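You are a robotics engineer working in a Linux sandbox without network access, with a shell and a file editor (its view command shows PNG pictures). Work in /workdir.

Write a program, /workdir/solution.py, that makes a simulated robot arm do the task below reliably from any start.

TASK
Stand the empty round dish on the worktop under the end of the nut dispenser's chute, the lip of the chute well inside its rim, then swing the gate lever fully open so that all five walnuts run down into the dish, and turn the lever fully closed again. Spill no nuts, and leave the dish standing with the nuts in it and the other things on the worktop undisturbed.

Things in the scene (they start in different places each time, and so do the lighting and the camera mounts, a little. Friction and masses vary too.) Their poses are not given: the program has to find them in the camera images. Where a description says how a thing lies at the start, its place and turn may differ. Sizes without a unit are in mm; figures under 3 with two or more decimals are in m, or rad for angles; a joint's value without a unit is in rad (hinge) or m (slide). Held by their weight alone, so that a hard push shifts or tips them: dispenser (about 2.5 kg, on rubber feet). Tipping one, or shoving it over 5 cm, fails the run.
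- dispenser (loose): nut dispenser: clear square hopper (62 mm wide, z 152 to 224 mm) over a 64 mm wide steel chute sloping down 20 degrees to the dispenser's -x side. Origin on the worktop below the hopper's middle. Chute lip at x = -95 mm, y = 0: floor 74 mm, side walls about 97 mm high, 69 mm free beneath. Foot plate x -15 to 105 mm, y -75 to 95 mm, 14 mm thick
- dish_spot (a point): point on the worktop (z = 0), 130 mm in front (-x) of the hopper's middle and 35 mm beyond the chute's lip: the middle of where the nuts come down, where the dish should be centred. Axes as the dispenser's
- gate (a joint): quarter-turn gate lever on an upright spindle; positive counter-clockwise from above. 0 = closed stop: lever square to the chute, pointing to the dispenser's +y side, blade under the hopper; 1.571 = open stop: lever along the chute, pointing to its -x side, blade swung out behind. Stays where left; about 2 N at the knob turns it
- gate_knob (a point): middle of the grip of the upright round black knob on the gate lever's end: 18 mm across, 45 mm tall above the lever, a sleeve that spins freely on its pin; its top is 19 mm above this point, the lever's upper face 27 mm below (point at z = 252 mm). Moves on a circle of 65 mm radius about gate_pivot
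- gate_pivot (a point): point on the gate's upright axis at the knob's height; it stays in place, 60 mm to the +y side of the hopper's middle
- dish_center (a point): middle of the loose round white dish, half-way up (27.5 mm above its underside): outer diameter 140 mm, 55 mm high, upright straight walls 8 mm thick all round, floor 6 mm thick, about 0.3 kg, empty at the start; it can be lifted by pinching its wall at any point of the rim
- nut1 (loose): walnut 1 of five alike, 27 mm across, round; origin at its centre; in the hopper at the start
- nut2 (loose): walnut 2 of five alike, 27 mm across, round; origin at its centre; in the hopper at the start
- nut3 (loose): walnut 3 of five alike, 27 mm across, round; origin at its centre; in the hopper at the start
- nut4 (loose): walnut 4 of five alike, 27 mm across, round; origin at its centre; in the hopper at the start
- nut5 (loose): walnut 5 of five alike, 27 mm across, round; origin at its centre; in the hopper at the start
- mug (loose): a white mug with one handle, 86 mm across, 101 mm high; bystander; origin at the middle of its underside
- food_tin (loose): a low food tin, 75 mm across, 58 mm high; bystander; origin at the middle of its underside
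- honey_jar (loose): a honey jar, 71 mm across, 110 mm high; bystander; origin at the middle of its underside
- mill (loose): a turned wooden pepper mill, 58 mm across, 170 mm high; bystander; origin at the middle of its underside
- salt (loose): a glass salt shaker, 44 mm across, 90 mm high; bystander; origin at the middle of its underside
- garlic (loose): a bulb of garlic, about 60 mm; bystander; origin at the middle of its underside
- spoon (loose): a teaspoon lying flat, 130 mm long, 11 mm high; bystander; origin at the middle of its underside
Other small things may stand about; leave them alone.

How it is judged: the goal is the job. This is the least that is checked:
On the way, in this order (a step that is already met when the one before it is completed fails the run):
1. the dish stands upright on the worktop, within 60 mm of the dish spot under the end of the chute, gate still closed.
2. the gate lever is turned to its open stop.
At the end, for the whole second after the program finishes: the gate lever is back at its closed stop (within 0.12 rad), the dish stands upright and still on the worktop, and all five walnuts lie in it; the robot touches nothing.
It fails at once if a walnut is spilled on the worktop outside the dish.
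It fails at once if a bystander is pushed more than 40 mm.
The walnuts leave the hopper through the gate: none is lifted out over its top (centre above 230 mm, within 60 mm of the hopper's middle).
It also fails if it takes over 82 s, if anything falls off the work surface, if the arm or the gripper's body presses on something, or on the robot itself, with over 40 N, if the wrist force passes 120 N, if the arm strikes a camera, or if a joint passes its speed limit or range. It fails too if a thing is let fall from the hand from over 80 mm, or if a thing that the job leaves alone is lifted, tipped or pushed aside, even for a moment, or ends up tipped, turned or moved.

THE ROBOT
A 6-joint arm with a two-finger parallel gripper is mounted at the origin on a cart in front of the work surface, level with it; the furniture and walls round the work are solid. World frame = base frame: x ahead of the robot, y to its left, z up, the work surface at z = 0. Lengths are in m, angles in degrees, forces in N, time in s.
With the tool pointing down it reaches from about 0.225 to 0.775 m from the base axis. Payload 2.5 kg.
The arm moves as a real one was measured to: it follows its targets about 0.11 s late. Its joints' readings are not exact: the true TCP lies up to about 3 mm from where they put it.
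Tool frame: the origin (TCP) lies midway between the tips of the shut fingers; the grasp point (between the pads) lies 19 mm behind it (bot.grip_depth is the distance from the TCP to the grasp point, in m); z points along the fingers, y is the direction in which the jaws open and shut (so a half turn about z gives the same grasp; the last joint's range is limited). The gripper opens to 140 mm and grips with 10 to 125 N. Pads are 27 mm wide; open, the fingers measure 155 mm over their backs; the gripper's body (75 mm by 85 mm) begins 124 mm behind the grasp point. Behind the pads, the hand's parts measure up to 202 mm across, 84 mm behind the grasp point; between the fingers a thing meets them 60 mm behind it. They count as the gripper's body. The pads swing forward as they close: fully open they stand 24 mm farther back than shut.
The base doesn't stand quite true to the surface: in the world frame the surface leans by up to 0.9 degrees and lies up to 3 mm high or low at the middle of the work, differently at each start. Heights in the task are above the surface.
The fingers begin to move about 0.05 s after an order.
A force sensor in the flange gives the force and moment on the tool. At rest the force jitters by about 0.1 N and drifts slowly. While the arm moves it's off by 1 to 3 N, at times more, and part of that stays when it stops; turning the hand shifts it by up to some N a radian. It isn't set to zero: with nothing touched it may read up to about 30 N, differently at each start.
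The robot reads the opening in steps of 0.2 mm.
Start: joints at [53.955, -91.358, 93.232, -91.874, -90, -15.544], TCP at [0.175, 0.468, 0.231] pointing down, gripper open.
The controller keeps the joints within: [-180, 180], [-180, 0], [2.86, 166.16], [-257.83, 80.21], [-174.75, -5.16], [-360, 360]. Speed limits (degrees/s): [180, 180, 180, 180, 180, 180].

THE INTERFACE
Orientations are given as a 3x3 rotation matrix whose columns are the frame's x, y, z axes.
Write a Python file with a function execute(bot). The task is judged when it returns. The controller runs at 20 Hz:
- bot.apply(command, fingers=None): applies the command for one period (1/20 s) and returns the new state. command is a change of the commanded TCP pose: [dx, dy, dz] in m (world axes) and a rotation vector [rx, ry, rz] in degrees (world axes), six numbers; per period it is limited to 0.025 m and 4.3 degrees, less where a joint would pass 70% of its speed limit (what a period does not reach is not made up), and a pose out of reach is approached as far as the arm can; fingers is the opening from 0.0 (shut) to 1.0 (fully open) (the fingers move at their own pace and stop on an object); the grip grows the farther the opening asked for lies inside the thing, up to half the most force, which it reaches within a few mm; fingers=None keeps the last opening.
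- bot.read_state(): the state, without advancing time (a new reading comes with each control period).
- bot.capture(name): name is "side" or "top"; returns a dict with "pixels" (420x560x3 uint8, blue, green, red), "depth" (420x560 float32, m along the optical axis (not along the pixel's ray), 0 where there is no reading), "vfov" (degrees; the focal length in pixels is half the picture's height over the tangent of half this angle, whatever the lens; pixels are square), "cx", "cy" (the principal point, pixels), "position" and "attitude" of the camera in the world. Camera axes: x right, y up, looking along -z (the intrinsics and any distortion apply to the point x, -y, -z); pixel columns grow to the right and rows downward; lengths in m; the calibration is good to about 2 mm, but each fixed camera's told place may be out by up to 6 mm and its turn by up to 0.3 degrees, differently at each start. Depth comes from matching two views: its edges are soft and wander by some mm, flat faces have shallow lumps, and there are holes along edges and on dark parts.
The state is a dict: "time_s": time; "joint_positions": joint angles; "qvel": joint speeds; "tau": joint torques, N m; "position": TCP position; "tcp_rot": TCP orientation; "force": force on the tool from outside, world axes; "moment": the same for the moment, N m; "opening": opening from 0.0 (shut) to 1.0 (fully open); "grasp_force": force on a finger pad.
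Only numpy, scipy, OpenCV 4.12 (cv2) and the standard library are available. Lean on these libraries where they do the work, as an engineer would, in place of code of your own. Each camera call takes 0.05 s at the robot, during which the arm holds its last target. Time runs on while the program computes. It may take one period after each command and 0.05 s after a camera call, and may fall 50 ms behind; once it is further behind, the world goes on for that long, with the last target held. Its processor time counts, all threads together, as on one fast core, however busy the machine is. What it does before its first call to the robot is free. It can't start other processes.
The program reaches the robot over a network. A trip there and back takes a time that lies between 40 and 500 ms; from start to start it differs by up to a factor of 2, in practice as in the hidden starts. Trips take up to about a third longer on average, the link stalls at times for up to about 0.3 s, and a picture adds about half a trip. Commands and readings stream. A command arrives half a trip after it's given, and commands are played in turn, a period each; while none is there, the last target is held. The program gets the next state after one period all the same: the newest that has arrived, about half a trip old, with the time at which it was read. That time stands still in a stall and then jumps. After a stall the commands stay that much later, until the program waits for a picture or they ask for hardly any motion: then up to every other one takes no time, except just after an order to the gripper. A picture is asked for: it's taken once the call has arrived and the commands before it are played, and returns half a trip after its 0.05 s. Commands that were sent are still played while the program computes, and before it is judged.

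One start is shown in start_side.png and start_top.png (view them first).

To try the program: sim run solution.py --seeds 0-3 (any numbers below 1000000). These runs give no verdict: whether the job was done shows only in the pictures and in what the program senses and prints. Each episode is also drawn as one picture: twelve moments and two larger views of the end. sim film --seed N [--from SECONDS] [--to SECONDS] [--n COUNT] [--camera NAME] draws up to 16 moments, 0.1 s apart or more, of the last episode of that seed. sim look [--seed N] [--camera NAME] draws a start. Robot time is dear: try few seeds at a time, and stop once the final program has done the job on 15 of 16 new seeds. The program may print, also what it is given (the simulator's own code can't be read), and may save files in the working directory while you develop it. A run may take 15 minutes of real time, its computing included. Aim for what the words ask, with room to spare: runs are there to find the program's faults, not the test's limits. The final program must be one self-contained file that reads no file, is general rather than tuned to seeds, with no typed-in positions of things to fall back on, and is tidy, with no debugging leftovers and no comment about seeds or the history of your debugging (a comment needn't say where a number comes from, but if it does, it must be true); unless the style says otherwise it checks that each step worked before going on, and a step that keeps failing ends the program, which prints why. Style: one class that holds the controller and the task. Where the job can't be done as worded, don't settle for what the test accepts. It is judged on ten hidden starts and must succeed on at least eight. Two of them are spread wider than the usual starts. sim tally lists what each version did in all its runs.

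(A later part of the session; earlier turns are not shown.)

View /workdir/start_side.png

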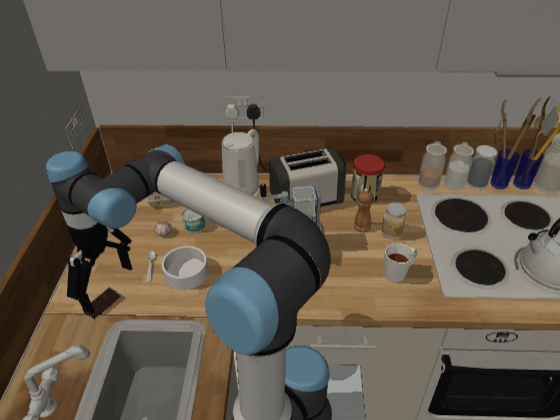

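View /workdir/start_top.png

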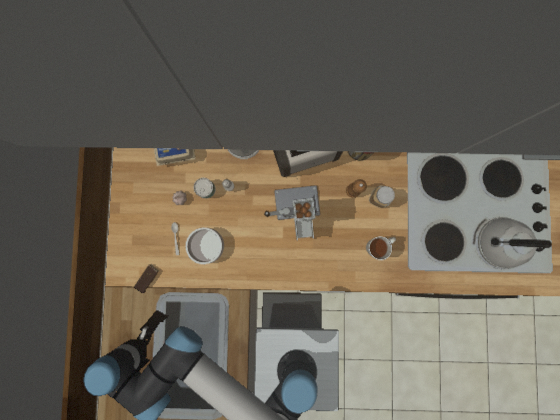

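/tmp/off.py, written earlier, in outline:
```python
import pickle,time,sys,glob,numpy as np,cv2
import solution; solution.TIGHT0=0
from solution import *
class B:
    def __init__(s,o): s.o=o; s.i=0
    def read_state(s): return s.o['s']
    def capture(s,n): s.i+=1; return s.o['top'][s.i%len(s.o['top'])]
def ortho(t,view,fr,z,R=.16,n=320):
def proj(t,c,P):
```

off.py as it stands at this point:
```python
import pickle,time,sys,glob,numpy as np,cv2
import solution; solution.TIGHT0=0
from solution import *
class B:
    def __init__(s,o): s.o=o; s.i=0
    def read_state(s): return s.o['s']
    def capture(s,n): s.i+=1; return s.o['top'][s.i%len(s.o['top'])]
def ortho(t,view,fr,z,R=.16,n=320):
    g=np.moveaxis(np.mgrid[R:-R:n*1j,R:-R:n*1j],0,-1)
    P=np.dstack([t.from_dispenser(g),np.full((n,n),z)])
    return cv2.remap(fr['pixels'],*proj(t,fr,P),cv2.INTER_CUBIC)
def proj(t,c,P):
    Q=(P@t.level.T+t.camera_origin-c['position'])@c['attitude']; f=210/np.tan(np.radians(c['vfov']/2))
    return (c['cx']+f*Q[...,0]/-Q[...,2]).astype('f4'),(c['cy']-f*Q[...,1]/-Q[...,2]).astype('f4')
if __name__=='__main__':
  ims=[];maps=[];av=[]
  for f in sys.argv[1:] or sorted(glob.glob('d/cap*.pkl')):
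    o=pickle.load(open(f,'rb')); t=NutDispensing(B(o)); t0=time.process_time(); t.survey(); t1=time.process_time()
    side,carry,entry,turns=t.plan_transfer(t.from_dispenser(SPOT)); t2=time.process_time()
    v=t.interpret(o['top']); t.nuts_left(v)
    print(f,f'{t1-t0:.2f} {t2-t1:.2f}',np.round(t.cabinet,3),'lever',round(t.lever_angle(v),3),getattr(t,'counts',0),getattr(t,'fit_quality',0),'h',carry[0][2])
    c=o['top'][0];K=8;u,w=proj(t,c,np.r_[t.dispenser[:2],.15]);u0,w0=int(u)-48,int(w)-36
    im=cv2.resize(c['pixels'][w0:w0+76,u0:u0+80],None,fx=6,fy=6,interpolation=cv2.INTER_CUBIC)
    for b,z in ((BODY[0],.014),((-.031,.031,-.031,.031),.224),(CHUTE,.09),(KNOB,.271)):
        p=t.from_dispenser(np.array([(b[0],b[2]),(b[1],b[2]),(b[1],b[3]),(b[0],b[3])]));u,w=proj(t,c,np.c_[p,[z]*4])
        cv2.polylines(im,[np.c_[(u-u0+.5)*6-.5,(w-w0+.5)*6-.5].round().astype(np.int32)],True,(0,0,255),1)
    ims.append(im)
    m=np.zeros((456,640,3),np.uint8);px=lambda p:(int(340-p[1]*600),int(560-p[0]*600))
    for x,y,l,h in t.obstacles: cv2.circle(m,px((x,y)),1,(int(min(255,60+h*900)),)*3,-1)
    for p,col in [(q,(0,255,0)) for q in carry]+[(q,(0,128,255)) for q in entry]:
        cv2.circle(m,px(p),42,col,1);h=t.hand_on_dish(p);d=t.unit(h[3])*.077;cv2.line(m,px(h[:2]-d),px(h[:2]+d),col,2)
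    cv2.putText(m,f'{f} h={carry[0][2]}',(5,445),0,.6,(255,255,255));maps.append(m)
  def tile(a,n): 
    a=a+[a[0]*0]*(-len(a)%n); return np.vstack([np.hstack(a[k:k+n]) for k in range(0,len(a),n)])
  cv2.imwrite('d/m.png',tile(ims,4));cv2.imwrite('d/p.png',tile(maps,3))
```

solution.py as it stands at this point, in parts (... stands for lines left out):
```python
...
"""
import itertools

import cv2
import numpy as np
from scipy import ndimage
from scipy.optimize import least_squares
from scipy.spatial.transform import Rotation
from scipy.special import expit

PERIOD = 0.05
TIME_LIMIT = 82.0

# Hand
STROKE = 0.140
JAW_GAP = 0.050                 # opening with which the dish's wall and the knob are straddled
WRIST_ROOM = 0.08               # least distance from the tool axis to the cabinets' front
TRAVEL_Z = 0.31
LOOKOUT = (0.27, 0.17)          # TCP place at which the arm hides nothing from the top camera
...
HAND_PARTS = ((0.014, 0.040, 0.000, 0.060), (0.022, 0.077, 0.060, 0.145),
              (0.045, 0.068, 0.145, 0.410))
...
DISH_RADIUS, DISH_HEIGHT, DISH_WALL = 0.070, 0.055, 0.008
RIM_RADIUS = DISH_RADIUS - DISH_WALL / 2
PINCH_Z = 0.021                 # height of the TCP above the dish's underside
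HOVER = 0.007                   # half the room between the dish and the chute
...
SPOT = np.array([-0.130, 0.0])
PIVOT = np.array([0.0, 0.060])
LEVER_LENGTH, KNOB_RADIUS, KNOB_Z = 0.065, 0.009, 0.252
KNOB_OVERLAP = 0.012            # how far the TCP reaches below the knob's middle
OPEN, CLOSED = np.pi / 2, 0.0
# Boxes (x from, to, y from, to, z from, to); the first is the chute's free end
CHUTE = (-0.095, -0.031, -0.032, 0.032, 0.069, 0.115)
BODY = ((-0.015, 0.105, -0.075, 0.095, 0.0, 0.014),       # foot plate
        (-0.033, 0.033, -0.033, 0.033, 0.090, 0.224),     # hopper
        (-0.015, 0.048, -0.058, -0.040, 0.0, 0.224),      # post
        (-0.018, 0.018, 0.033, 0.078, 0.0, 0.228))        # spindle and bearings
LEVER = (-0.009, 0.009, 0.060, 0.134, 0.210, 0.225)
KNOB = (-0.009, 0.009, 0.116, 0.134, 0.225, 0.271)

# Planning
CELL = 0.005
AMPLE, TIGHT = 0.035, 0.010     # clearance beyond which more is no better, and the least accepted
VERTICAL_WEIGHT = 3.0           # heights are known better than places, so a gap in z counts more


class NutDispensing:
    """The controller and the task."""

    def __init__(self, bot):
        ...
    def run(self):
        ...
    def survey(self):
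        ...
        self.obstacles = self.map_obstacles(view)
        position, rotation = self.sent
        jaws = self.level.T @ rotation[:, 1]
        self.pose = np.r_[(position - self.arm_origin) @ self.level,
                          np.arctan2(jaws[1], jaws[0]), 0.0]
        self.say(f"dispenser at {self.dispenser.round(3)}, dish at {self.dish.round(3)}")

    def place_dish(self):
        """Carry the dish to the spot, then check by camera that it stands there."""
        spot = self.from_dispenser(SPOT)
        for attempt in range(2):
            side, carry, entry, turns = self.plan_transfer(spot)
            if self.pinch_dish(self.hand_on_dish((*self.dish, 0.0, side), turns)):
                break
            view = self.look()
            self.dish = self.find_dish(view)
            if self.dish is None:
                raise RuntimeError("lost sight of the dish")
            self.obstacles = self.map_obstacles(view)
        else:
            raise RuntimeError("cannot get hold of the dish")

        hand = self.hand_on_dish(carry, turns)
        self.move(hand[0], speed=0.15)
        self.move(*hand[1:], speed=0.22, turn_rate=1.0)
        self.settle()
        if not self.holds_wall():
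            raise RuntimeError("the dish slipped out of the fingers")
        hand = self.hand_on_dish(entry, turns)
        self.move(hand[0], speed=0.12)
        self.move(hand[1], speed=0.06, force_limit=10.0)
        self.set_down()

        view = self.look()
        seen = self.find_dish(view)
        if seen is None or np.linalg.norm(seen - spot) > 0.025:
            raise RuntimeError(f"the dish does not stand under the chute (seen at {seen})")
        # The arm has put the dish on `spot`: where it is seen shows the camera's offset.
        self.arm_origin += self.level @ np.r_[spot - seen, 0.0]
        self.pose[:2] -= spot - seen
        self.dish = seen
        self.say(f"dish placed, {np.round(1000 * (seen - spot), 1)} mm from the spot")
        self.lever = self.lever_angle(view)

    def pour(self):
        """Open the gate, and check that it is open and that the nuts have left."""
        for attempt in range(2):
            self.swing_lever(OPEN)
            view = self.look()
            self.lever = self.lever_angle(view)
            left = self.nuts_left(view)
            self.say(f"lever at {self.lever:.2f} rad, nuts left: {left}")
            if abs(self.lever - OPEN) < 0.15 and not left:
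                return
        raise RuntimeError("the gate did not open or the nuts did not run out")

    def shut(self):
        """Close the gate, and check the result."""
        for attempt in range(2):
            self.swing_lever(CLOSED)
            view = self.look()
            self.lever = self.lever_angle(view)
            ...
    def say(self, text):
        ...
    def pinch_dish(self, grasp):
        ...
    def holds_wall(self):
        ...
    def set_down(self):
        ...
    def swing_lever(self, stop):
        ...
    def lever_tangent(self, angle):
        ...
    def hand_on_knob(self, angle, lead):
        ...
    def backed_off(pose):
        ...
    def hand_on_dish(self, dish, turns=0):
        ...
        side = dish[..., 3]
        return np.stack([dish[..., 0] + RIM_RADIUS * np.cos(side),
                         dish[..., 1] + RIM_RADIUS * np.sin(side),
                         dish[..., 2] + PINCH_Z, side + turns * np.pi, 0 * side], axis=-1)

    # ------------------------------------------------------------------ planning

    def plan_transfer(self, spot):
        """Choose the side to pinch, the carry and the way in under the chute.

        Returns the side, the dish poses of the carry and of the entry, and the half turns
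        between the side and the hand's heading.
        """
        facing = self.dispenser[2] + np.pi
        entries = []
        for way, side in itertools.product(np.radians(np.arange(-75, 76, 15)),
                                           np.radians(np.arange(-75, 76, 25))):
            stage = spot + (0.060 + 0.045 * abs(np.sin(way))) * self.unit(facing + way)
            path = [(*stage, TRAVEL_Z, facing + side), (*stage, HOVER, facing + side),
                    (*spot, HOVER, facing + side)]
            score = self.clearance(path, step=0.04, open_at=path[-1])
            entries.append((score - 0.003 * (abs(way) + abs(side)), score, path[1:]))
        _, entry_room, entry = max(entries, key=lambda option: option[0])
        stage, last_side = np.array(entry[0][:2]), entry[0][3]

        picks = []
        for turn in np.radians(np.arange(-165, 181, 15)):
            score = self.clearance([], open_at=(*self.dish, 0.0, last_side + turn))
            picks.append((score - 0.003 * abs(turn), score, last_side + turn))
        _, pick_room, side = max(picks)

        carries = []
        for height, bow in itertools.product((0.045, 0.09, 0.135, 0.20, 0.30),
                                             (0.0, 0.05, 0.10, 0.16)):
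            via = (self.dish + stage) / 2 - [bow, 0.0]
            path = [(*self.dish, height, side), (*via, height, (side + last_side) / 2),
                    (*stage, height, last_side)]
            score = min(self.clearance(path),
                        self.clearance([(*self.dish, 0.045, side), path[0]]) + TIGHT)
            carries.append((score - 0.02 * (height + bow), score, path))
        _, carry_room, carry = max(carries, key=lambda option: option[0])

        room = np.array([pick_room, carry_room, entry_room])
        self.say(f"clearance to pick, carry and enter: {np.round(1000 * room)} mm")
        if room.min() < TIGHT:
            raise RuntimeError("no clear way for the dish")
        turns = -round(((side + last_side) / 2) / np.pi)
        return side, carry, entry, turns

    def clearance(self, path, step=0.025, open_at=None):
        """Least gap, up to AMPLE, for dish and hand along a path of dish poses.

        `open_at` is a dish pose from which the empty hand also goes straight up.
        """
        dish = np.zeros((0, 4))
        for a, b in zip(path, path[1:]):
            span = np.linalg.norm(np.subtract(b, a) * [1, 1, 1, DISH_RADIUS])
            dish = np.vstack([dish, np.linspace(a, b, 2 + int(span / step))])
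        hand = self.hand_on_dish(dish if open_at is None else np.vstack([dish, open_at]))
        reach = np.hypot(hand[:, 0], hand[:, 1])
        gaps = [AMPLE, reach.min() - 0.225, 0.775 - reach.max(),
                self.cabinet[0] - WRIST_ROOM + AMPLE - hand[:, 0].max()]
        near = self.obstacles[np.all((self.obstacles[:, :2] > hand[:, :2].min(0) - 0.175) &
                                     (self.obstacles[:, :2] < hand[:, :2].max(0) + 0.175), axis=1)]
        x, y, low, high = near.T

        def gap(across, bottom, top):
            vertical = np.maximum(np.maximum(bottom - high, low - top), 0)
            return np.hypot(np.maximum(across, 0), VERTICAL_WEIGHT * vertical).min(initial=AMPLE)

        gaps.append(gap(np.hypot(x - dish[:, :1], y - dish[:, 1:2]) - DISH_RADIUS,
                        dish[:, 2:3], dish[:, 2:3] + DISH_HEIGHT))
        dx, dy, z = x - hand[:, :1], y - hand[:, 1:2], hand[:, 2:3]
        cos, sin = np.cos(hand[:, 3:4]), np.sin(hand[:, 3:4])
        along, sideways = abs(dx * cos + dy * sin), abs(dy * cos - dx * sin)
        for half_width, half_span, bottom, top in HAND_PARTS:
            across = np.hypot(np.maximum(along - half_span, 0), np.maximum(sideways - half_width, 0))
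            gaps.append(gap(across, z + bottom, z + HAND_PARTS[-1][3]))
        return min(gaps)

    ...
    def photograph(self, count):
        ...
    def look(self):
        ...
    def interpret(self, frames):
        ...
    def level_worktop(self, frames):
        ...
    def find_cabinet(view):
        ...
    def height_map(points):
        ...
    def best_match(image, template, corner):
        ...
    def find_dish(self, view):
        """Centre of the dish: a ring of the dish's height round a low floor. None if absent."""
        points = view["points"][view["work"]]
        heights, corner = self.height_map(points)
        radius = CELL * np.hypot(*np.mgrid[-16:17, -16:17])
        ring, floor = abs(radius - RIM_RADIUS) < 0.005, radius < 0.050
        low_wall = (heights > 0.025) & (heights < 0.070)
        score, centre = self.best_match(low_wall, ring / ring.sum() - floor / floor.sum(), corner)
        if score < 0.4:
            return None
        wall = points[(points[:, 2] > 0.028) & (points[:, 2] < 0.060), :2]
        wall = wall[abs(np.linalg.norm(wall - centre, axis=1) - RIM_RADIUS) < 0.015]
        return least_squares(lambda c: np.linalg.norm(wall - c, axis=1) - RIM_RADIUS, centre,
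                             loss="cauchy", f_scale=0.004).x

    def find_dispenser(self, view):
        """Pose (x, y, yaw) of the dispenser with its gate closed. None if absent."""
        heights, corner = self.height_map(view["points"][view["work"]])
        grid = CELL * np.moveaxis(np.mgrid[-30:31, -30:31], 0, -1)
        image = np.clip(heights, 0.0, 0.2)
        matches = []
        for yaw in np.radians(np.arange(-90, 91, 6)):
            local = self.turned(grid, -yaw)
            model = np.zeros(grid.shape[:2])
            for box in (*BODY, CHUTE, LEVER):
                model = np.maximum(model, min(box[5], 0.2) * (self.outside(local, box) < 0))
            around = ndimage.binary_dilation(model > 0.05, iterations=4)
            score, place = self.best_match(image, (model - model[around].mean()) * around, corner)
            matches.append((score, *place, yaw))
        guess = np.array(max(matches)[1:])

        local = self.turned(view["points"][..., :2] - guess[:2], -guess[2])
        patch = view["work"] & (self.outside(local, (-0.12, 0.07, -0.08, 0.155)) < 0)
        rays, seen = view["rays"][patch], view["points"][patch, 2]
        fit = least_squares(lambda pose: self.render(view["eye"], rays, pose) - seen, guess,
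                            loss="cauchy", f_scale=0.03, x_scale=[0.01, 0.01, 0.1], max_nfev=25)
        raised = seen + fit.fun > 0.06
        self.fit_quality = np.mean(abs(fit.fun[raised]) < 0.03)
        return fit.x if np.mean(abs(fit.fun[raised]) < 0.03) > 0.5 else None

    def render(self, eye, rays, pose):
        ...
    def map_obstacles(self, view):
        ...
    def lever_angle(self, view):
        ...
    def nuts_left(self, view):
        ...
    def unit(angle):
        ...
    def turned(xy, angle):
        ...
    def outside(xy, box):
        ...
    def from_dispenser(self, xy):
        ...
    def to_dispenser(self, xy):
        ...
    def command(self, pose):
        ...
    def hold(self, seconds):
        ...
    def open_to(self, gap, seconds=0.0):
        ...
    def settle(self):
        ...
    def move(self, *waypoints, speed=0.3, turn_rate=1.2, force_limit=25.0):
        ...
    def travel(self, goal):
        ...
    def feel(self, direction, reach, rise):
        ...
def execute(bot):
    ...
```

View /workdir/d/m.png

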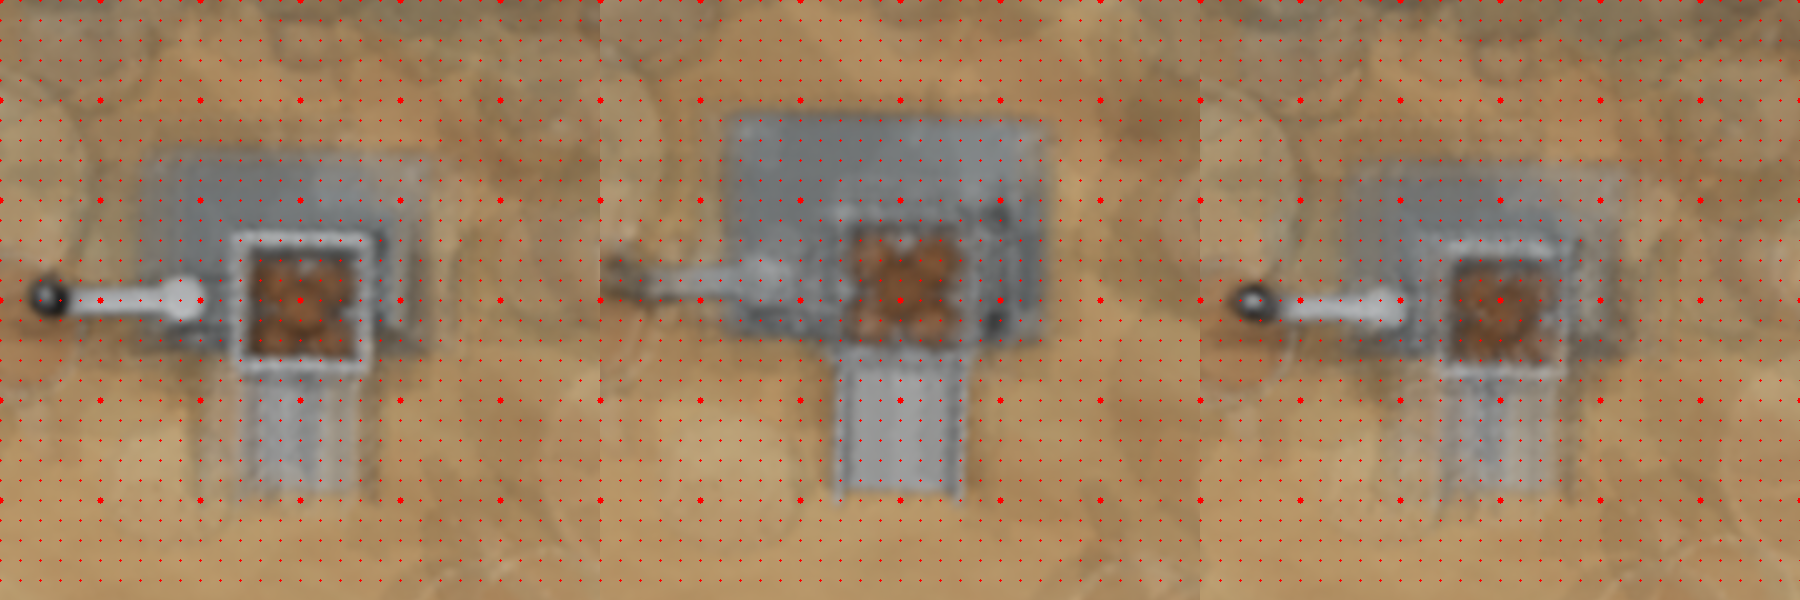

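```bash
cd /workdir; python3 - <<'E'
s=open('solution.py').read()
def rep(a,b):
    global s
    assert s.count(a)==1,a
    s=s.replace(a,b)
def between(a,b,new):
    global s
    i=s.index(a);j=s.index(b,i); s=s[:i]+new+s[j:]
rep("(-0.033, 0.033, -0.033, 0.033, 0.090","(-0.035, 0.035, -0.035, 0.035, 0.090")
rep("(-0.015, 0.048, -0.058, -0.040","(-0.015, 0.045, -0.060, -0.042")
rep("AMPLE, TIGHT = 0.035, 0.010 ","AMPLE, TIGHT = 0.035, 0.005 ")
between("    def place_dish","    def pour",'''    def place_dish(self):
        """Carry the dish to the chute, then check by camera that it stands under it."""
        landing = self.plan_landing()
        stage = self.plan_entry(landing)
        for attempt in range(2):
            carry = self.plan_carry(stage)
            turns = -round((carry[0][3] + stage[3]) / 2 / np.pi)
            if self.pinch_dish(self.hand_on_dish((*self.dish, 0.0, carry[0][3]), turns)):
                break
            view = self.look()
            self.dish = self.find_dish(view)
            if self.dish is None:
                raise RuntimeError("lost sight of the dish")
            self.obstacles = self.map_obstacles(view)
        else:
            raise RuntimeError("cannot get hold of the dish")

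        hand = self.hand_on_dish(carry, turns)
        self.move(hand[0], speed=0.15)
        self.move(*hand[1:], speed=0.22, turn_rate=1.0)
        self.move(self.hand_on_dish(stage, turns), speed=0.12)
        self.hold(0.2)
        view = self.interpret(self.photograph(2))
        if not self.holds_wall():
            raise RuntimeError("the dish slipped out of the fingers")
        self.register(self.fit_rim(view, np.array(stage[:2]), HOVER), stage[:2])
        self.move(self.hand_on_dish((*landing, *stage[2:]), turns), speed=0.06, force_limit=10.0)
        self.set_down()

        view = self.look()
        self.dish = self.find_dish(view)
        if self.dish is None or np.linalg.norm(self.dish - landing) > 0.015:
            raise RuntimeError("the dish does not stand under the chute")
        self.register(self.dish, landing)
        self.lever = self.lever_angle(view)
        if abs(self.lever - CLOSED) > 0.15:
            raise RuntimeError("the gate is no longer closed")
        self.say(f"dish placed, {1000 * np.linalg.norm(self.to_dispenser(self.dish) - SPOT):.0f} mm"
                 " from the spot")

    def register(self, seen, known):
        """Take out the camera's offset from the arm, given where each of them has the dish."""
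        offset = np.r_[np.subtract(known, seen), 0.0]
        self.say(f"offset {np.round(1000*offset,1)}")
        if np.linalg.norm(offset) > 0.025:
            raise RuntimeError("the dish is not where the arm should have it")
        self.arm_origin += self.level @ offset
        self.pose[:3] -= offset

''')
between("    def plan_transfer","    def clearance",'''    def plan_landing(self):
        """Where to stand the dish: on the spot, or as near to it as other things allow."""
        standing = self.obstacles[self.obstacles[:, 2] < DISH_HEIGHT, :2]
        places = SPOT + 0.002 * np.mgrid[-18:19, -18:19].reshape(2, -1).T
        shift = np.linalg.norm(places - SPOT, axis=1)
        gap = KDTree(standing).query(self.from_dispenser(places))[0] - DISH_RADIUS
        free = (gap > TIGHT + 0.001) & (shift < 0.036)
        if not free.any():
            raise RuntimeError("something stands on the dish's spot")
        far_lip_corner = np.hypot(places[:, 0] - CHUTE[0], abs(places[:, 1]) + CHUTE[3])
        return self.from_dispenser(places[free][np.argmin((shift + far_lip_corner)[free])])

    def plan_entry(self, landing):
        """The dish pose, just above the worktop, from which to move in under the chute."""
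        facing = self.dispenser[2] + np.pi
        options = []
        for way, side in itertools.product(np.radians(np.arange(-75, 76, 15)),
                                           np.radians(np.arange(-75, 76, 25))):
            place = landing + (0.075 + 0.05 * abs(np.sin(way))) * self.unit(facing + way)
            stage, end = (*place, HOVER, facing + side), (*landing, HOVER, facing + side)
            rooms = (self.clearance([(*place, TRAVEL_Z, facing + side), stage], step=0.04),
                     self.clearance([stage, end]), self.clearance([], open_at=end))
            options.append((min(rooms) >= TIGHT, sum(rooms) - 0.004 * (abs(way) + abs(side)), stage))
        clear, _, stage = max(options)
        if not clear:
            raise RuntimeError("no clear way in under the chute")
        return stage

    def plan_carry(self, stage):
        """Dish poses from above where it stands, pinched on a free side, to above the stage."""
        place, last_side = np.array(stage[:2]), stage[3]
        picks = []
        for turn in np.radians(np.arange(-165, 181, 15)):
            room = self.clearance([], open_at=(*self.dish, 0.0, last_side + turn))
            picks.append((room - 0.003 * abs(turn), room, last_side + turn))
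        _, pick_room, side = max(picks)

        carries = []
        for height in (0.045, 0.09, 0.135, 0.20, 0.30):
            start, end = np.r_[self.dish, height, side], np.r_[place, height, last_side]
            # What stands right beside the dish is only left behind by the lift: it counts less.
            lift_room = self.clearance([(*self.dish, 0.045, side), start]) + TIGHT
            for share, bow in itertools.product((0.1, 0.5), (0.0, 0.05, 0.10, 0.16)):
                path = [start, start + share * (end - start) - [bow, 0, 0, 0], end]
                room = min(self.clearance(path), lift_room)
                carries.append((room - 0.02 * (height + bow * (1.5 - share)), room, path))
        _, carry_room, carry = max(carries, key=lambda option: option[0])
        self.say(f"room {pick_room:.3f} {carry_room:.3f} h {carry[0][2]}")
        if min(pick_room, carry_room) <= TIGHT:
            raise RuntimeError("no clear way to fetch the dish")
        return carry

''')
rep("from scipy.spatial.transform","from scipy.spatial import KDTree\nfrom scipy.spatial.transform")
between("        if score < 0.4:","    def find_dispenser",'''        return self.fit_rim(view, centre, 0.0) if score > 0.4 else None

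    @staticmethod
    def fit_rim(view, guess, lift):
        """Centre of the dish's wall, seen near `guess` with its underside at height `lift`."""
        points = view["points"][view["work"]] - [0.0, 0.0, lift]
        wall = points[(points[:, 2] > 0.028) & (points[:, 2] < 0.060), :2]
        centre = guess
        for band in (0.020, 0.010):
            near = wall[abs(np.linalg.norm(wall - centre, axis=1) - RIM_RADIUS) < band]
            if len(near) < 40:
                raise RuntimeError("cannot see the dish's rim")
            centre = least_squares(lambda c: np.linalg.norm(near - c, axis=1) - RIM_RADIUS, centre,
                                   loss="cauchy", f_scale=0.004).x
        return centre

''')
open('solution.py','w').write(s)
s=open('off.py').read()
rep("side,carry,entry,turns=t.plan_transfer(t.from_dispenser(SPOT));","L=t.plan_landing();st=t.plan_entry(L);carry=t.plan_carry(st);entry=[st,(*L,*st[2:])];print('land',t.to_dispenser(L).round(3));")
open('off.py','w').write(s)
E
OMP_NUM_THREADS=1 python3 off.py
cat > tail.py <<'E'


_execute = execute
def execute(bot):
    import pickle, os
    class Log:
        def __init__(s): s.states=[]; s.top=[]; s.cmd=[]; s.grip_depth=bot.grip_depth; s.s=bot.read_state()
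        def read_state(s): return bot.read_state()
        def apply(s,c,f=None):
            r=bot.apply(c,f); s.states.append(r); s.cmd.append((np.array(c),f)); return r
        def capture(s,n):
            r=bot.capture(n); s.top.append(r); return r
    L=Log()
    try: _execute(L)
    finally:
        i=0
        while os.path.exists(f'd/run{i}.pkl'): i+=1
        pickle.dump(dict(s=L.s,top=L.top[:3],later=L.top[3:],states=L.states,cmd=L.cmd),open(f'd/run{i}.pkl','wb')); print('log',i)
E
cat solution.py tail.py > dev.py; sim run dev.py --seeds 1
```

```text
  0.0 s  dispenser at [0.638 0.153 0.779], dish at [ 0.549 -0.287]
  0.0 s  room 0.035 0.035 h 0.09
land [-0.13 -0.  ]
d/cap0.pkl 0.12 0.15 [0.714 0.515] lever -0.015 [144, 0] 0.7610062893081762 h 0.09
  0.0 s  dispenser at [0.597 0.058 0.014], dish at [ 0.53  -0.314]
  0.0 s  room 0.035 0.035 h 0.045
land [-0.13 -0.  ]
d/cap1.pkl 0.12 0.14 [0.721 0.512] lever 0.017 [130, 0] 0.7493036211699164 h 0.045
  0.0 s  dispenser at [ 0.638 -0.169 -0.136], dish at [0.625 0.211]
  0.0 s  room 0.035 0.035 h 0.045
land [-0.13 -0.  ]
d/cap2.pkl 0.11 0.14 [0.718 0.51 ] lever 0.011 [119, 0] 0.8158396946564885 h 0.045
  0.0 s  dispenser at [0.554 0.145 0.716], dish at [ 0.528 -0.249]
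  0.0 s  room 0.035 0.035 h 0.045
land [-0.13 -0.  ]
d/cap3.pkl 0.11 0.12 [0.717 0.506] lever -0.003 [137, 0] 0.7640449438202247 h 0.045
  0.0 s  dispenser at [ 0.62  -0.117 -0.69 ], dish at [0.405 0.18 ]
  0.0 s  room 0.035 0.035 h 0.045
land [-0.13 -0.  ]
d/cap4.pkl 0.13 0.09 [0.71  0.513] lever -0.016 [121, 0] 0.7441860465116279 h 0.045
  0.0 s  dispenser at [0.545 0.178 0.368], dish at [ 0.533 -0.269]
  0.0 s  room 0.035 0.035 h 0.045
land [-0.13 -0.  ]
d/cap5.pkl 0.11 0.13 [0.718 0.515] lever 0.002 [127, 0] 0.7789373814041746 h 0.045
  0.0 s  dispenser at [ 0.532 -0.141  0.376], dish at [0.601 0.162]
  0.0 s  room 0.035 0.035 h 0.135
land [-0.13 -0.  ]
d/cap6.pkl 0.11 0.20 [0.716 0.52 ] lever -0.008 [135, 0] 0.7693050193050193 h 0.135
  0.0 s  dispenser at [0.543 0.111 0.419], dish at [0.537 0.316]
  0.0 s  room 0.035 0.035 h 0.135
land [-0.13  0.  ]
d/cap7.pkl 0.11 0.11 [0.721 0.525] lever 0.008 [132, 0] 0.7781065088757396 h 0.135
  0.0 s  dispenser at [ 0.621  0.16  -0.245], dish at [0.404 0.307]
  0.0 s  room 0.035 0.035 h 0.045
land [-0.128 -0.018]
d/cap8.pkl 0.12 0.11 [0.721 0.501] lever 0.001 [123, 0] 0.7511563367252544 h 0.045
  0.0 s  dispenser at [ 0.602 -0.051  0.445], dish at [ 0.617 -0.293]
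  0.0 s  room 0.035 0.035 h 0.045
land [-0.13 -0.  ]
d/cap9.pkl 0.10 0.14 [0.715 0.506] lever 0.046 [127, 0] 0.7390438247011952 h 0.045
seed 1: ran (49.85 s, 0.39 s of it while the program computed)
  peaks (forces smoothed over 0.04 s; joint_speed as a share of its limit): {'wrist_N': 14.99, 'joint_speed': 0.5}
  printed:
      0.8 s  dispenser at [0.638 0.153 0.779], dish at [ 0.549 -0.287]
      0.8 s  room 0.035 0.035 h 0.09
     13.6 s  offset [ 6.9 -6.7  0. ]
     18.0 s  touch after 7.7 mm
     22.8 s  offset [-0.1 -1.8  0. ]
     22.8 s  dish placed, 2 mm from the spot
     31.1 s  touch after 2.8 mm
     31.1 s  stop felt: True
     34.7 s  lever at 1.60 rad, nuts left: False
     44.8 s  touch after 9.8 mm
     44.9 s  stop felt: True
     48.4 s  lever at -0.09 rad
     48.4 s  done: the nuts are in the dish and the gate is closed
    log 0
seed 1 drawn, picture: /workdir/pics/film_11_1.png
1 run
```

View /workdir/pics/film_11_1.png

```bash
cd /workdir; cat > plot.py <<'E'
import pickle,sys,numpy as np,cv2
from off import *
import io,contextlib
rows=[];pics=[]
for i in sys.argv[1:]:
    o=pickle.load(open(f'd/run{i}.pkl','rb'));S=o['states']
    T=np.array([s['time_s'] for s in S]);F=np.array([s['force'] for s in S])-S[0]['force'];P=np.array([s['position'] for s in S])
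    im=np.full((420,1920,3),255,np.uint8);k=1900/T[-1]
    for g in range(-10,16,5): cv2.line(im,(0,240-g*15),(1920,240-g*15),(200,200,200))
    for g in range(0,int(T[-1]),2): cv2.putText(im,str(g),(int(g*k),415),0,.4,(0,0,0))
    for y,c in ((F[:,0]*15,(0,0,255)),(F[:,1]*15,(0,160,0)),(F[:,2]*15,(255,0,0)),(P[:,2]*400-170,(0,0,0)),(np.array([s['grasp_force'] for s in S])*2-170,(255,0,255))):
        cv2.polylines(im,[np.c_[T*k,240-y].astype(np.int32)],False,c,1,cv2.LINE_AA)
    rows.append(im)
    t=NutDispensing(B(o))
    with contextlib.redirect_stdout(io.StringIO()): t.survey()
    fr=o['later'][::2][-4:]
    pics.append(np.hstack([ortho(t,0,f,.224,.22,480) for f in fr]+[np.zeros((480,480,3),np.uint8)]*(4-len(fr))))
cv2.imwrite('d/f.png',np.vstack([x for p in zip(rows,pics) for x in p]))
cv2.imwrite('d/g.png',cv2.resize(np.vstack(pics),None,fx=.7,fy=.7,interpolation=cv2.INTER_AREA))
E
python3 plot.py 0
```

View /workdir/d/f.png

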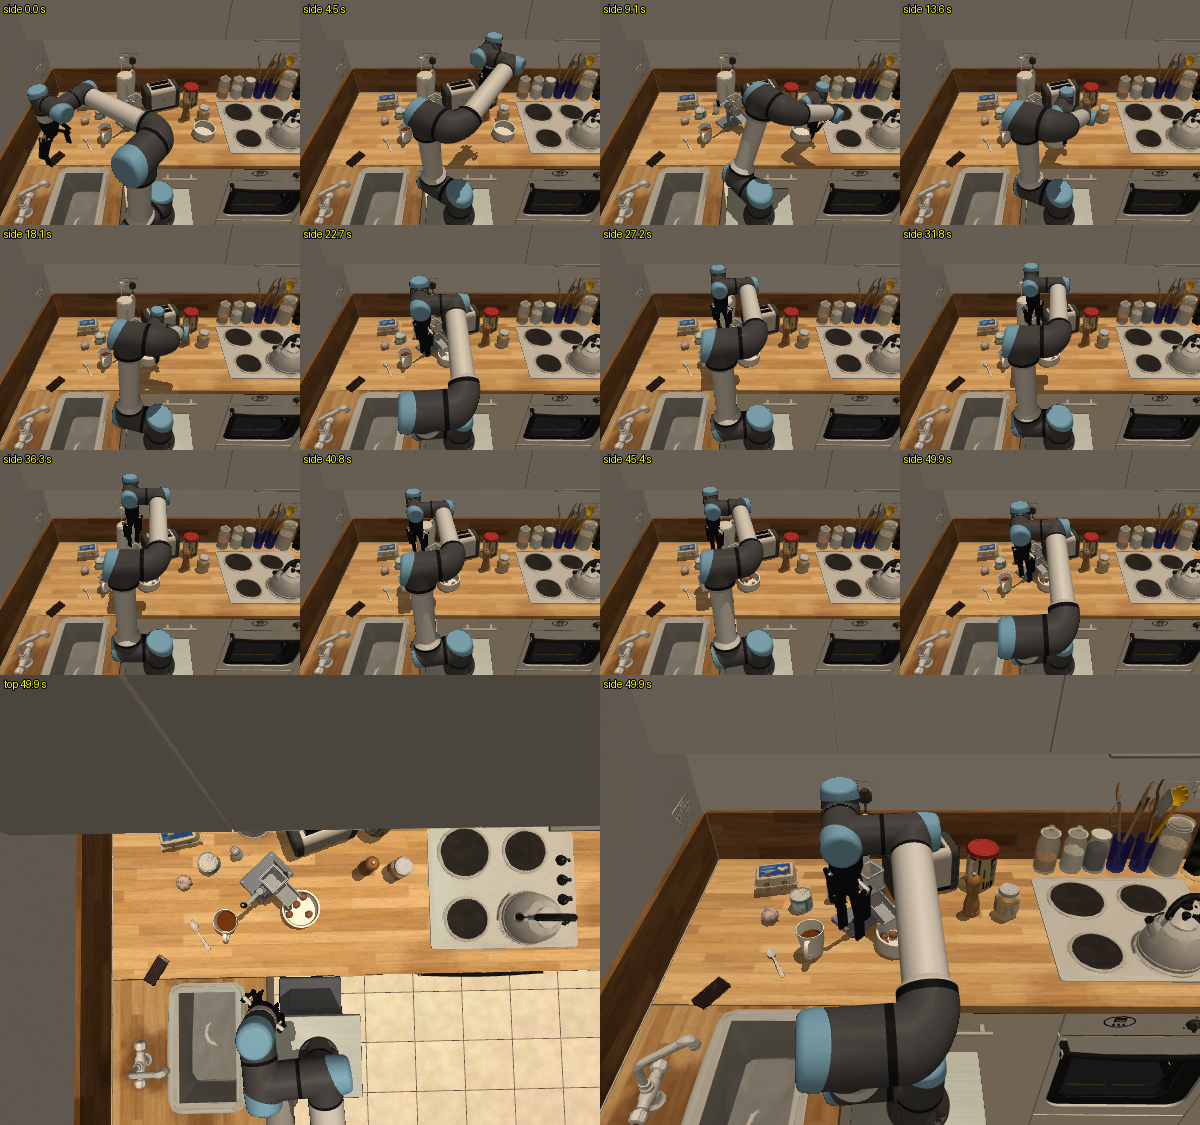

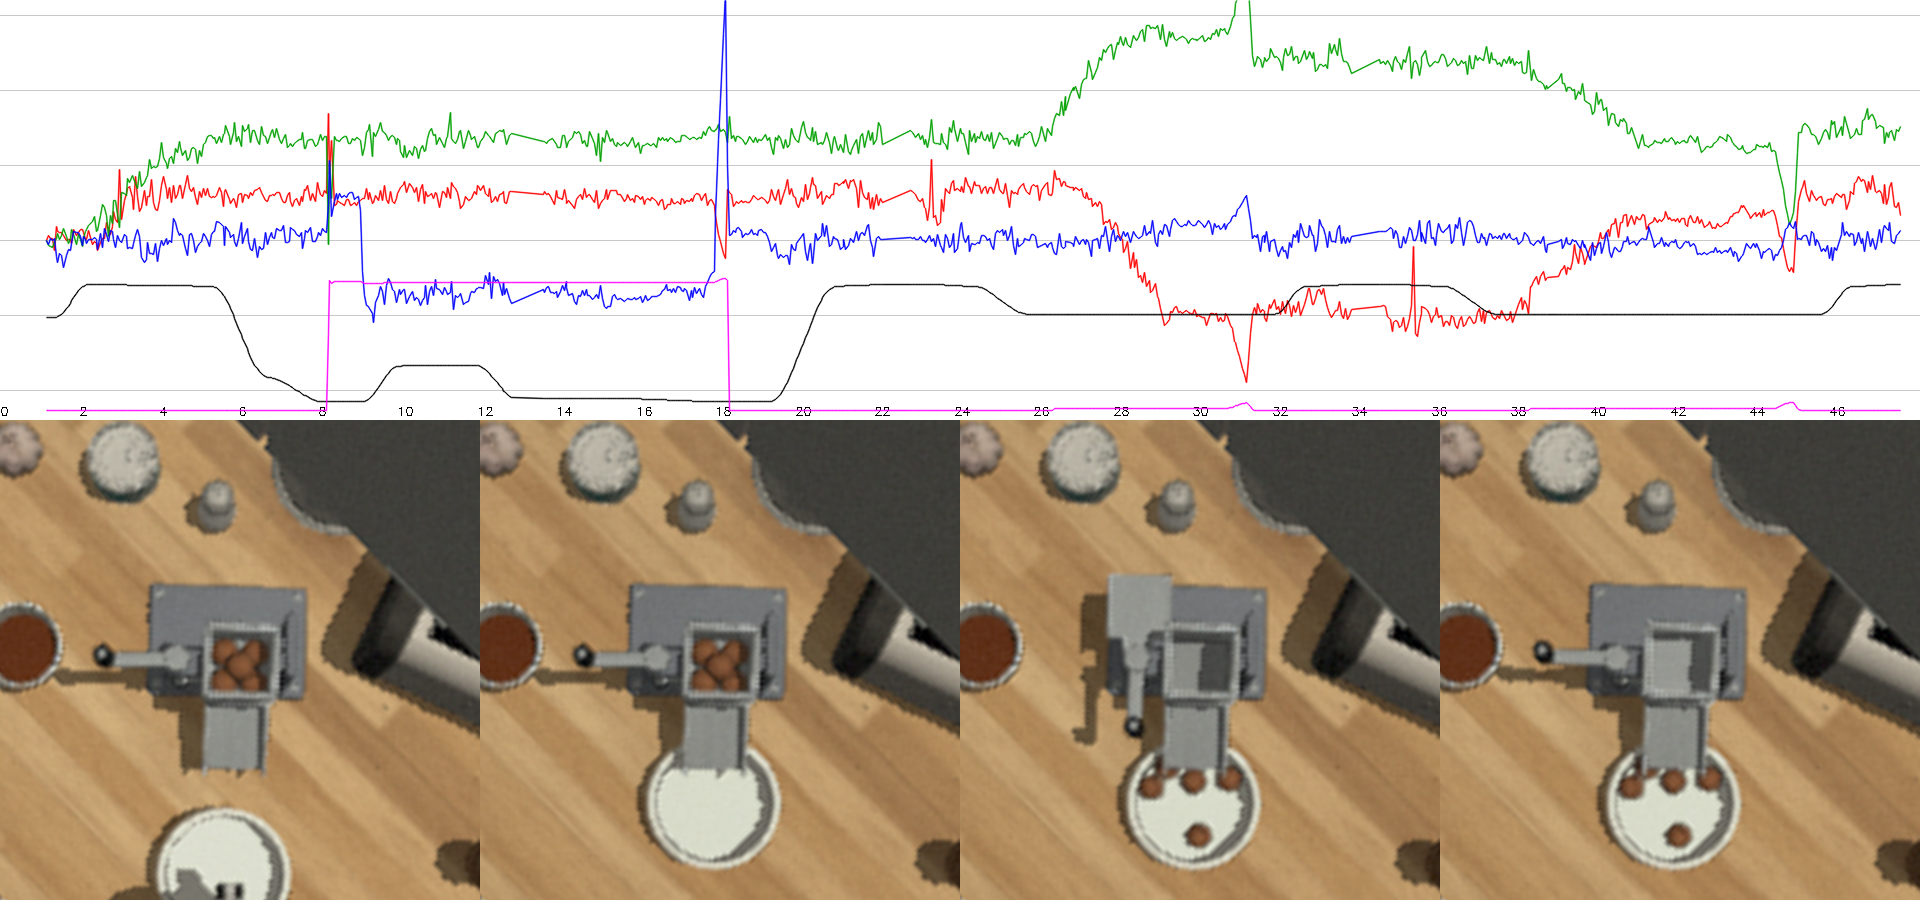

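```bash
cd /workdir; cat > an3.py <<'E'
from off import *
np.set_printoptions(precision=2,suppress=True,linewidth=200)
o=pickle.load(open('d/run0.pkl','rb'));S=o['states']
print(S[0]['force'])
for s in S:
    if 26<s['time_s']<31.5 and int(s['time_s']*20)%3==0 or 43.8<s['time_s']<45.2: print(round(s['time_s'],2),s['position']*1000,s['force'],round(s['grasp_force'],2),round(s['opening']*140,1))
print([round(s['opening']*140,1) for s in S[150:330:15]])
t=NutDispensing(B(o));t.survey()
ims=[]
for fs in (o['later'][2:4],o['later'][4:6],o['later'][6:8]):
    f=dict(fs[0],pixels=np.mean([k['pixels'] for k in fs],0).astype('u1'))
    im=ortho(t,0,f,.224,.15,640)
    for k in range(20,640,50): cv2.line(im,(0,k),(640,k),(0,0,255));cv2.line(im,(k,0),(k,640),(0,0,255))
    ims.append(im)
cv2.imwrite('d/m.png',np.hstack(ims))
E
python3 an3.py
```

View /workdir/d/m.png

```text
[ 1.08 -8.84 -3.99]
26.1 [557.53 230.88 239.54] [ 4.69 -2.34 -4.51] 0.0 50.0
26.29 [552.93 226.48 239.65] [ 4.78 -2.29 -4.26] 0.0 50.0
26.44 [549.49 222.6  239.72] [ 4.08 -1.86 -4.17] 0.0 50.0
26.57 [547.01 218.9  239.76] [ 5.15 -0.43 -4.98] 0.84 50.0
26.7 [545.   215.05 239.77] [ 4.63  0.4  -4.44] 0.84 50.0
26.74 [544.41 213.72 239.78] [ 5.01 -0.52 -4.54] 0.83 50.0
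27.01 [541.35 205.34 239.85] [ 4.39  1.11 -4.43] 0.71 50.0
27.15 [540.74 203.12 239.85] [ 4.42  0.61 -4.3 ] 0.76 50.0
27.3 [539.74 198.45 239.84] [ 3.83  1.91 -4.3 ] 0.77 50.0
27.33 [539.56 197.32 239.86] [ 4.22  1.94 -3.98] 0.81 50.0
27.45 [539.03 193.3  239.84] [ 3.84  2.35 -5.09] 0.8 50.0
27.48 [538.92 192.14 239.85] [ 3.35  1.86 -4.  ] 0.8 50.0
27.64 [538.71 186.62 239.84] [ 3.66  3.31 -4.54] 0.81 50.0
27.75 [538.82 182.85 239.84] [ 2.11  3.87 -3.78] 0.8 50.0
27.79 [538.93 181.4  239.84] [ 2.3   3.66 -3.11] 0.79 50.0
27.94 [539.55 176.21 239.81] [ 1.77  4.19 -3.75] 0.81 50.0
28.05 [540.25 172.51 239.8 ] [ 2.23  3.78 -4.07] 0.81 50.0
28.09 [540.57 171.07 239.78] [ 2.   4.3 -3.7] 0.81 50.0
28.24 [542.   166.05 239.76] [ 1.12  4.29 -3.6 ] 0.8 50.0
28.35 [543.28 162.5  239.74] [ 1.01  4.17 -3.49] 0.81 50.0
28.5 [545.38 157.7  239.71] [ 0.23  4.77 -3.45] 0.8 50.0
28.53 [545.88 156.66 239.69] [-0.72  4.67 -3.58] 0.8 50.0
28.69 [548.58 151.85 239.66] [-1.26  5.03 -3.84] 0.81 50.0
28.82 [551.16 147.98 239.63] [-2.02  5.46 -3.72] 0.81 50.0
28.99 [554.73 143.39 239.55] [-2.27  5.32 -2.7 ] 0.8 50.0
29.1 [557.28 140.59 239.52] [-2.67  5.44 -4.45] 0.8 50.0
29.14 [558.29 139.55 239.51] [-2.84  5.19 -3.64] 0.8 50.0
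29.29 [561.9  136.17 239.45] [-4.62  4.56 -2.96] 0.77 50.0
29.4 [563.81 134.49 239.42] [-4.23  5.08 -3.78] 0.71 50.0
29.43 [564.25 134.13 239.42] [-3.67  4.69 -3.28] 0.69 50.0
29.59 [565.2  133.34 239.4 ] [-3.33  4.47 -2.79] 0.61 50.0
29.73 [565.28 133.28 239.41] [-3.84  4.7  -3.07] 0.61 50.0
29.85 [565.27 133.28 239.41] [-3.63  4.52 -3.04] 0.61 50.0
29.89 [565.28 133.28 239.41] [-3.77  4.27 -2.7 ] 0.61 50.0
30.04 [565.28 133.28 239.41] [-3.57  4.5  -2.99] 0.6 50.0
30.15 [565.29 133.27 239.42] [-3.97  4.5  -2.7 ] 0.61 50.0
30.33 [565.54 132.97 239.41] [-4.64  4.43 -2.93] 0.65 50.0
30.49 [565.92 132.55 239.4 ] [-3.82  4.94 -3.61] 0.65 50.0
30.6 [566.23 132.24 239.4 ] [-3.83  5.17 -3.14] 0.65 50.0
30.64 [566.35 132.13 239.4 ] [-4.37  4.75 -3.04] 0.65 50.0
30.78 [566.74 131.72 239.4 ] [-4.25  5.23 -2.89] 0.65 50.0
31.08 [567.4  131.17 239.38] [-5.75  6.92 -2.42] 2.01 50.0
31.24 [567.68 130.99 239.38] [-7.49  8.09 -1.52] 3.09 50.0
31.39 [567.73 131.11 239.38] [-6.94  7.99 -1.88] 3.0 50.0
43.81 [570.26 245.02 239.35] [ 3.39 -2.74 -5.11] 0.65 50.0
43.82 [570.28 245.04 239.35] [ 3.28 -2.57 -5.04] 0.65 50.0
43.86 [570.4  245.17 239.34] [ 3.37 -2.8  -4.88] 0.65 50.0
43.92 [570.58 245.35 239.35] [ 3.08 -3.08 -4.23] 0.65 50.0
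44.0 [570.8  245.56 239.34] [ 2.7  -3.01 -4.5 ] 0.65 50.0
44.03 [570.9  245.66 239.34] [ 2.54 -3.01 -4.54] 0.65 50.0
44.09 [571.06 245.81 239.33] [ 2.78 -2.79 -4.22] 0.65 50.0
44.14 [571.21 245.95 239.33] [ 2.95 -2.83 -4.5 ] 0.65 50.0
44.18 [571.32 246.08 239.33] [ 2.64 -2.5  -4.24] 0.65 50.0
44.26 [571.54 246.28 239.34] [ 2.9  -2.62 -4.66] 0.65 50.0
44.29 [571.63 246.39 239.32] [ 2.61 -2.59 -5.2 ] 0.65 50.0
44.34 [571.78 246.52 239.32] [ 3.11 -2.66 -4.73] 0.65 50.0
44.38 [571.87 246.62 239.32] [ 2.73 -2.55 -4.79] 0.65 50.0
44.44 [572.06 246.79 239.32] [ 2.92 -2.65 -4.64] 0.65 50.0
44.51 [572.24 246.99 239.32] [ 2.89 -2.32 -4.58] 0.65 50.0
44.56 [572.39 247.12 239.31] [ 3.04 -2.97 -4.67] 0.65 50.0
44.61 [572.54 247.27 239.32] [ 3.08 -2.9  -5.32] 0.65 50.0
44.65 [572.65 247.38 239.32] [ 2.66 -2.96 -4.99] 0.89 50.0
44.7 [572.75 247.45 239.31] [ 2.08 -3.76 -5.01] 1.34 50.0
44.76 [572.86 247.52 239.31] [ 1.31 -4.35 -4.69] 1.83 50.0
44.81 [572.96 247.58 239.31] [ 1.23 -4.87 -4.49] 2.25 50.0
44.84 [573.03 247.62 239.3 ] [ 0.53 -5.48 -4.  ] 2.53 50.0
44.9 [573.15 247.68 239.31] [-0.18 -6.52 -3.31] 3.02 50.0
44.95 [573.24 247.74 239.3 ] [-0.73 -7.15 -3.13] 3.44 50.0
45.0 [573.34 247.8  239.31] [-1.02 -7.79 -2.82] 3.85 50.0
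45.05 [573.49 247.95 239.31] [-0.76 -7.47 -3.11] 3.6 50.0
45.1 [573.62 248.07 239.3 ] [-1.07 -7.04 -3.19] 3.52 50.0
45.16 [573.42 247.74 239.27] [ 1.25 -5.58 -2.75] 2.17 50.0
[6.0, 6.0, 6.0, 6.0, 6.0, 6.0, 6.0, 6.0, 6.0, 6.0, 6.0, 6.0]
  0.0 s  dispenser at [0.64 0.15 0.78], dish at [ 0.55 -0.29]
```

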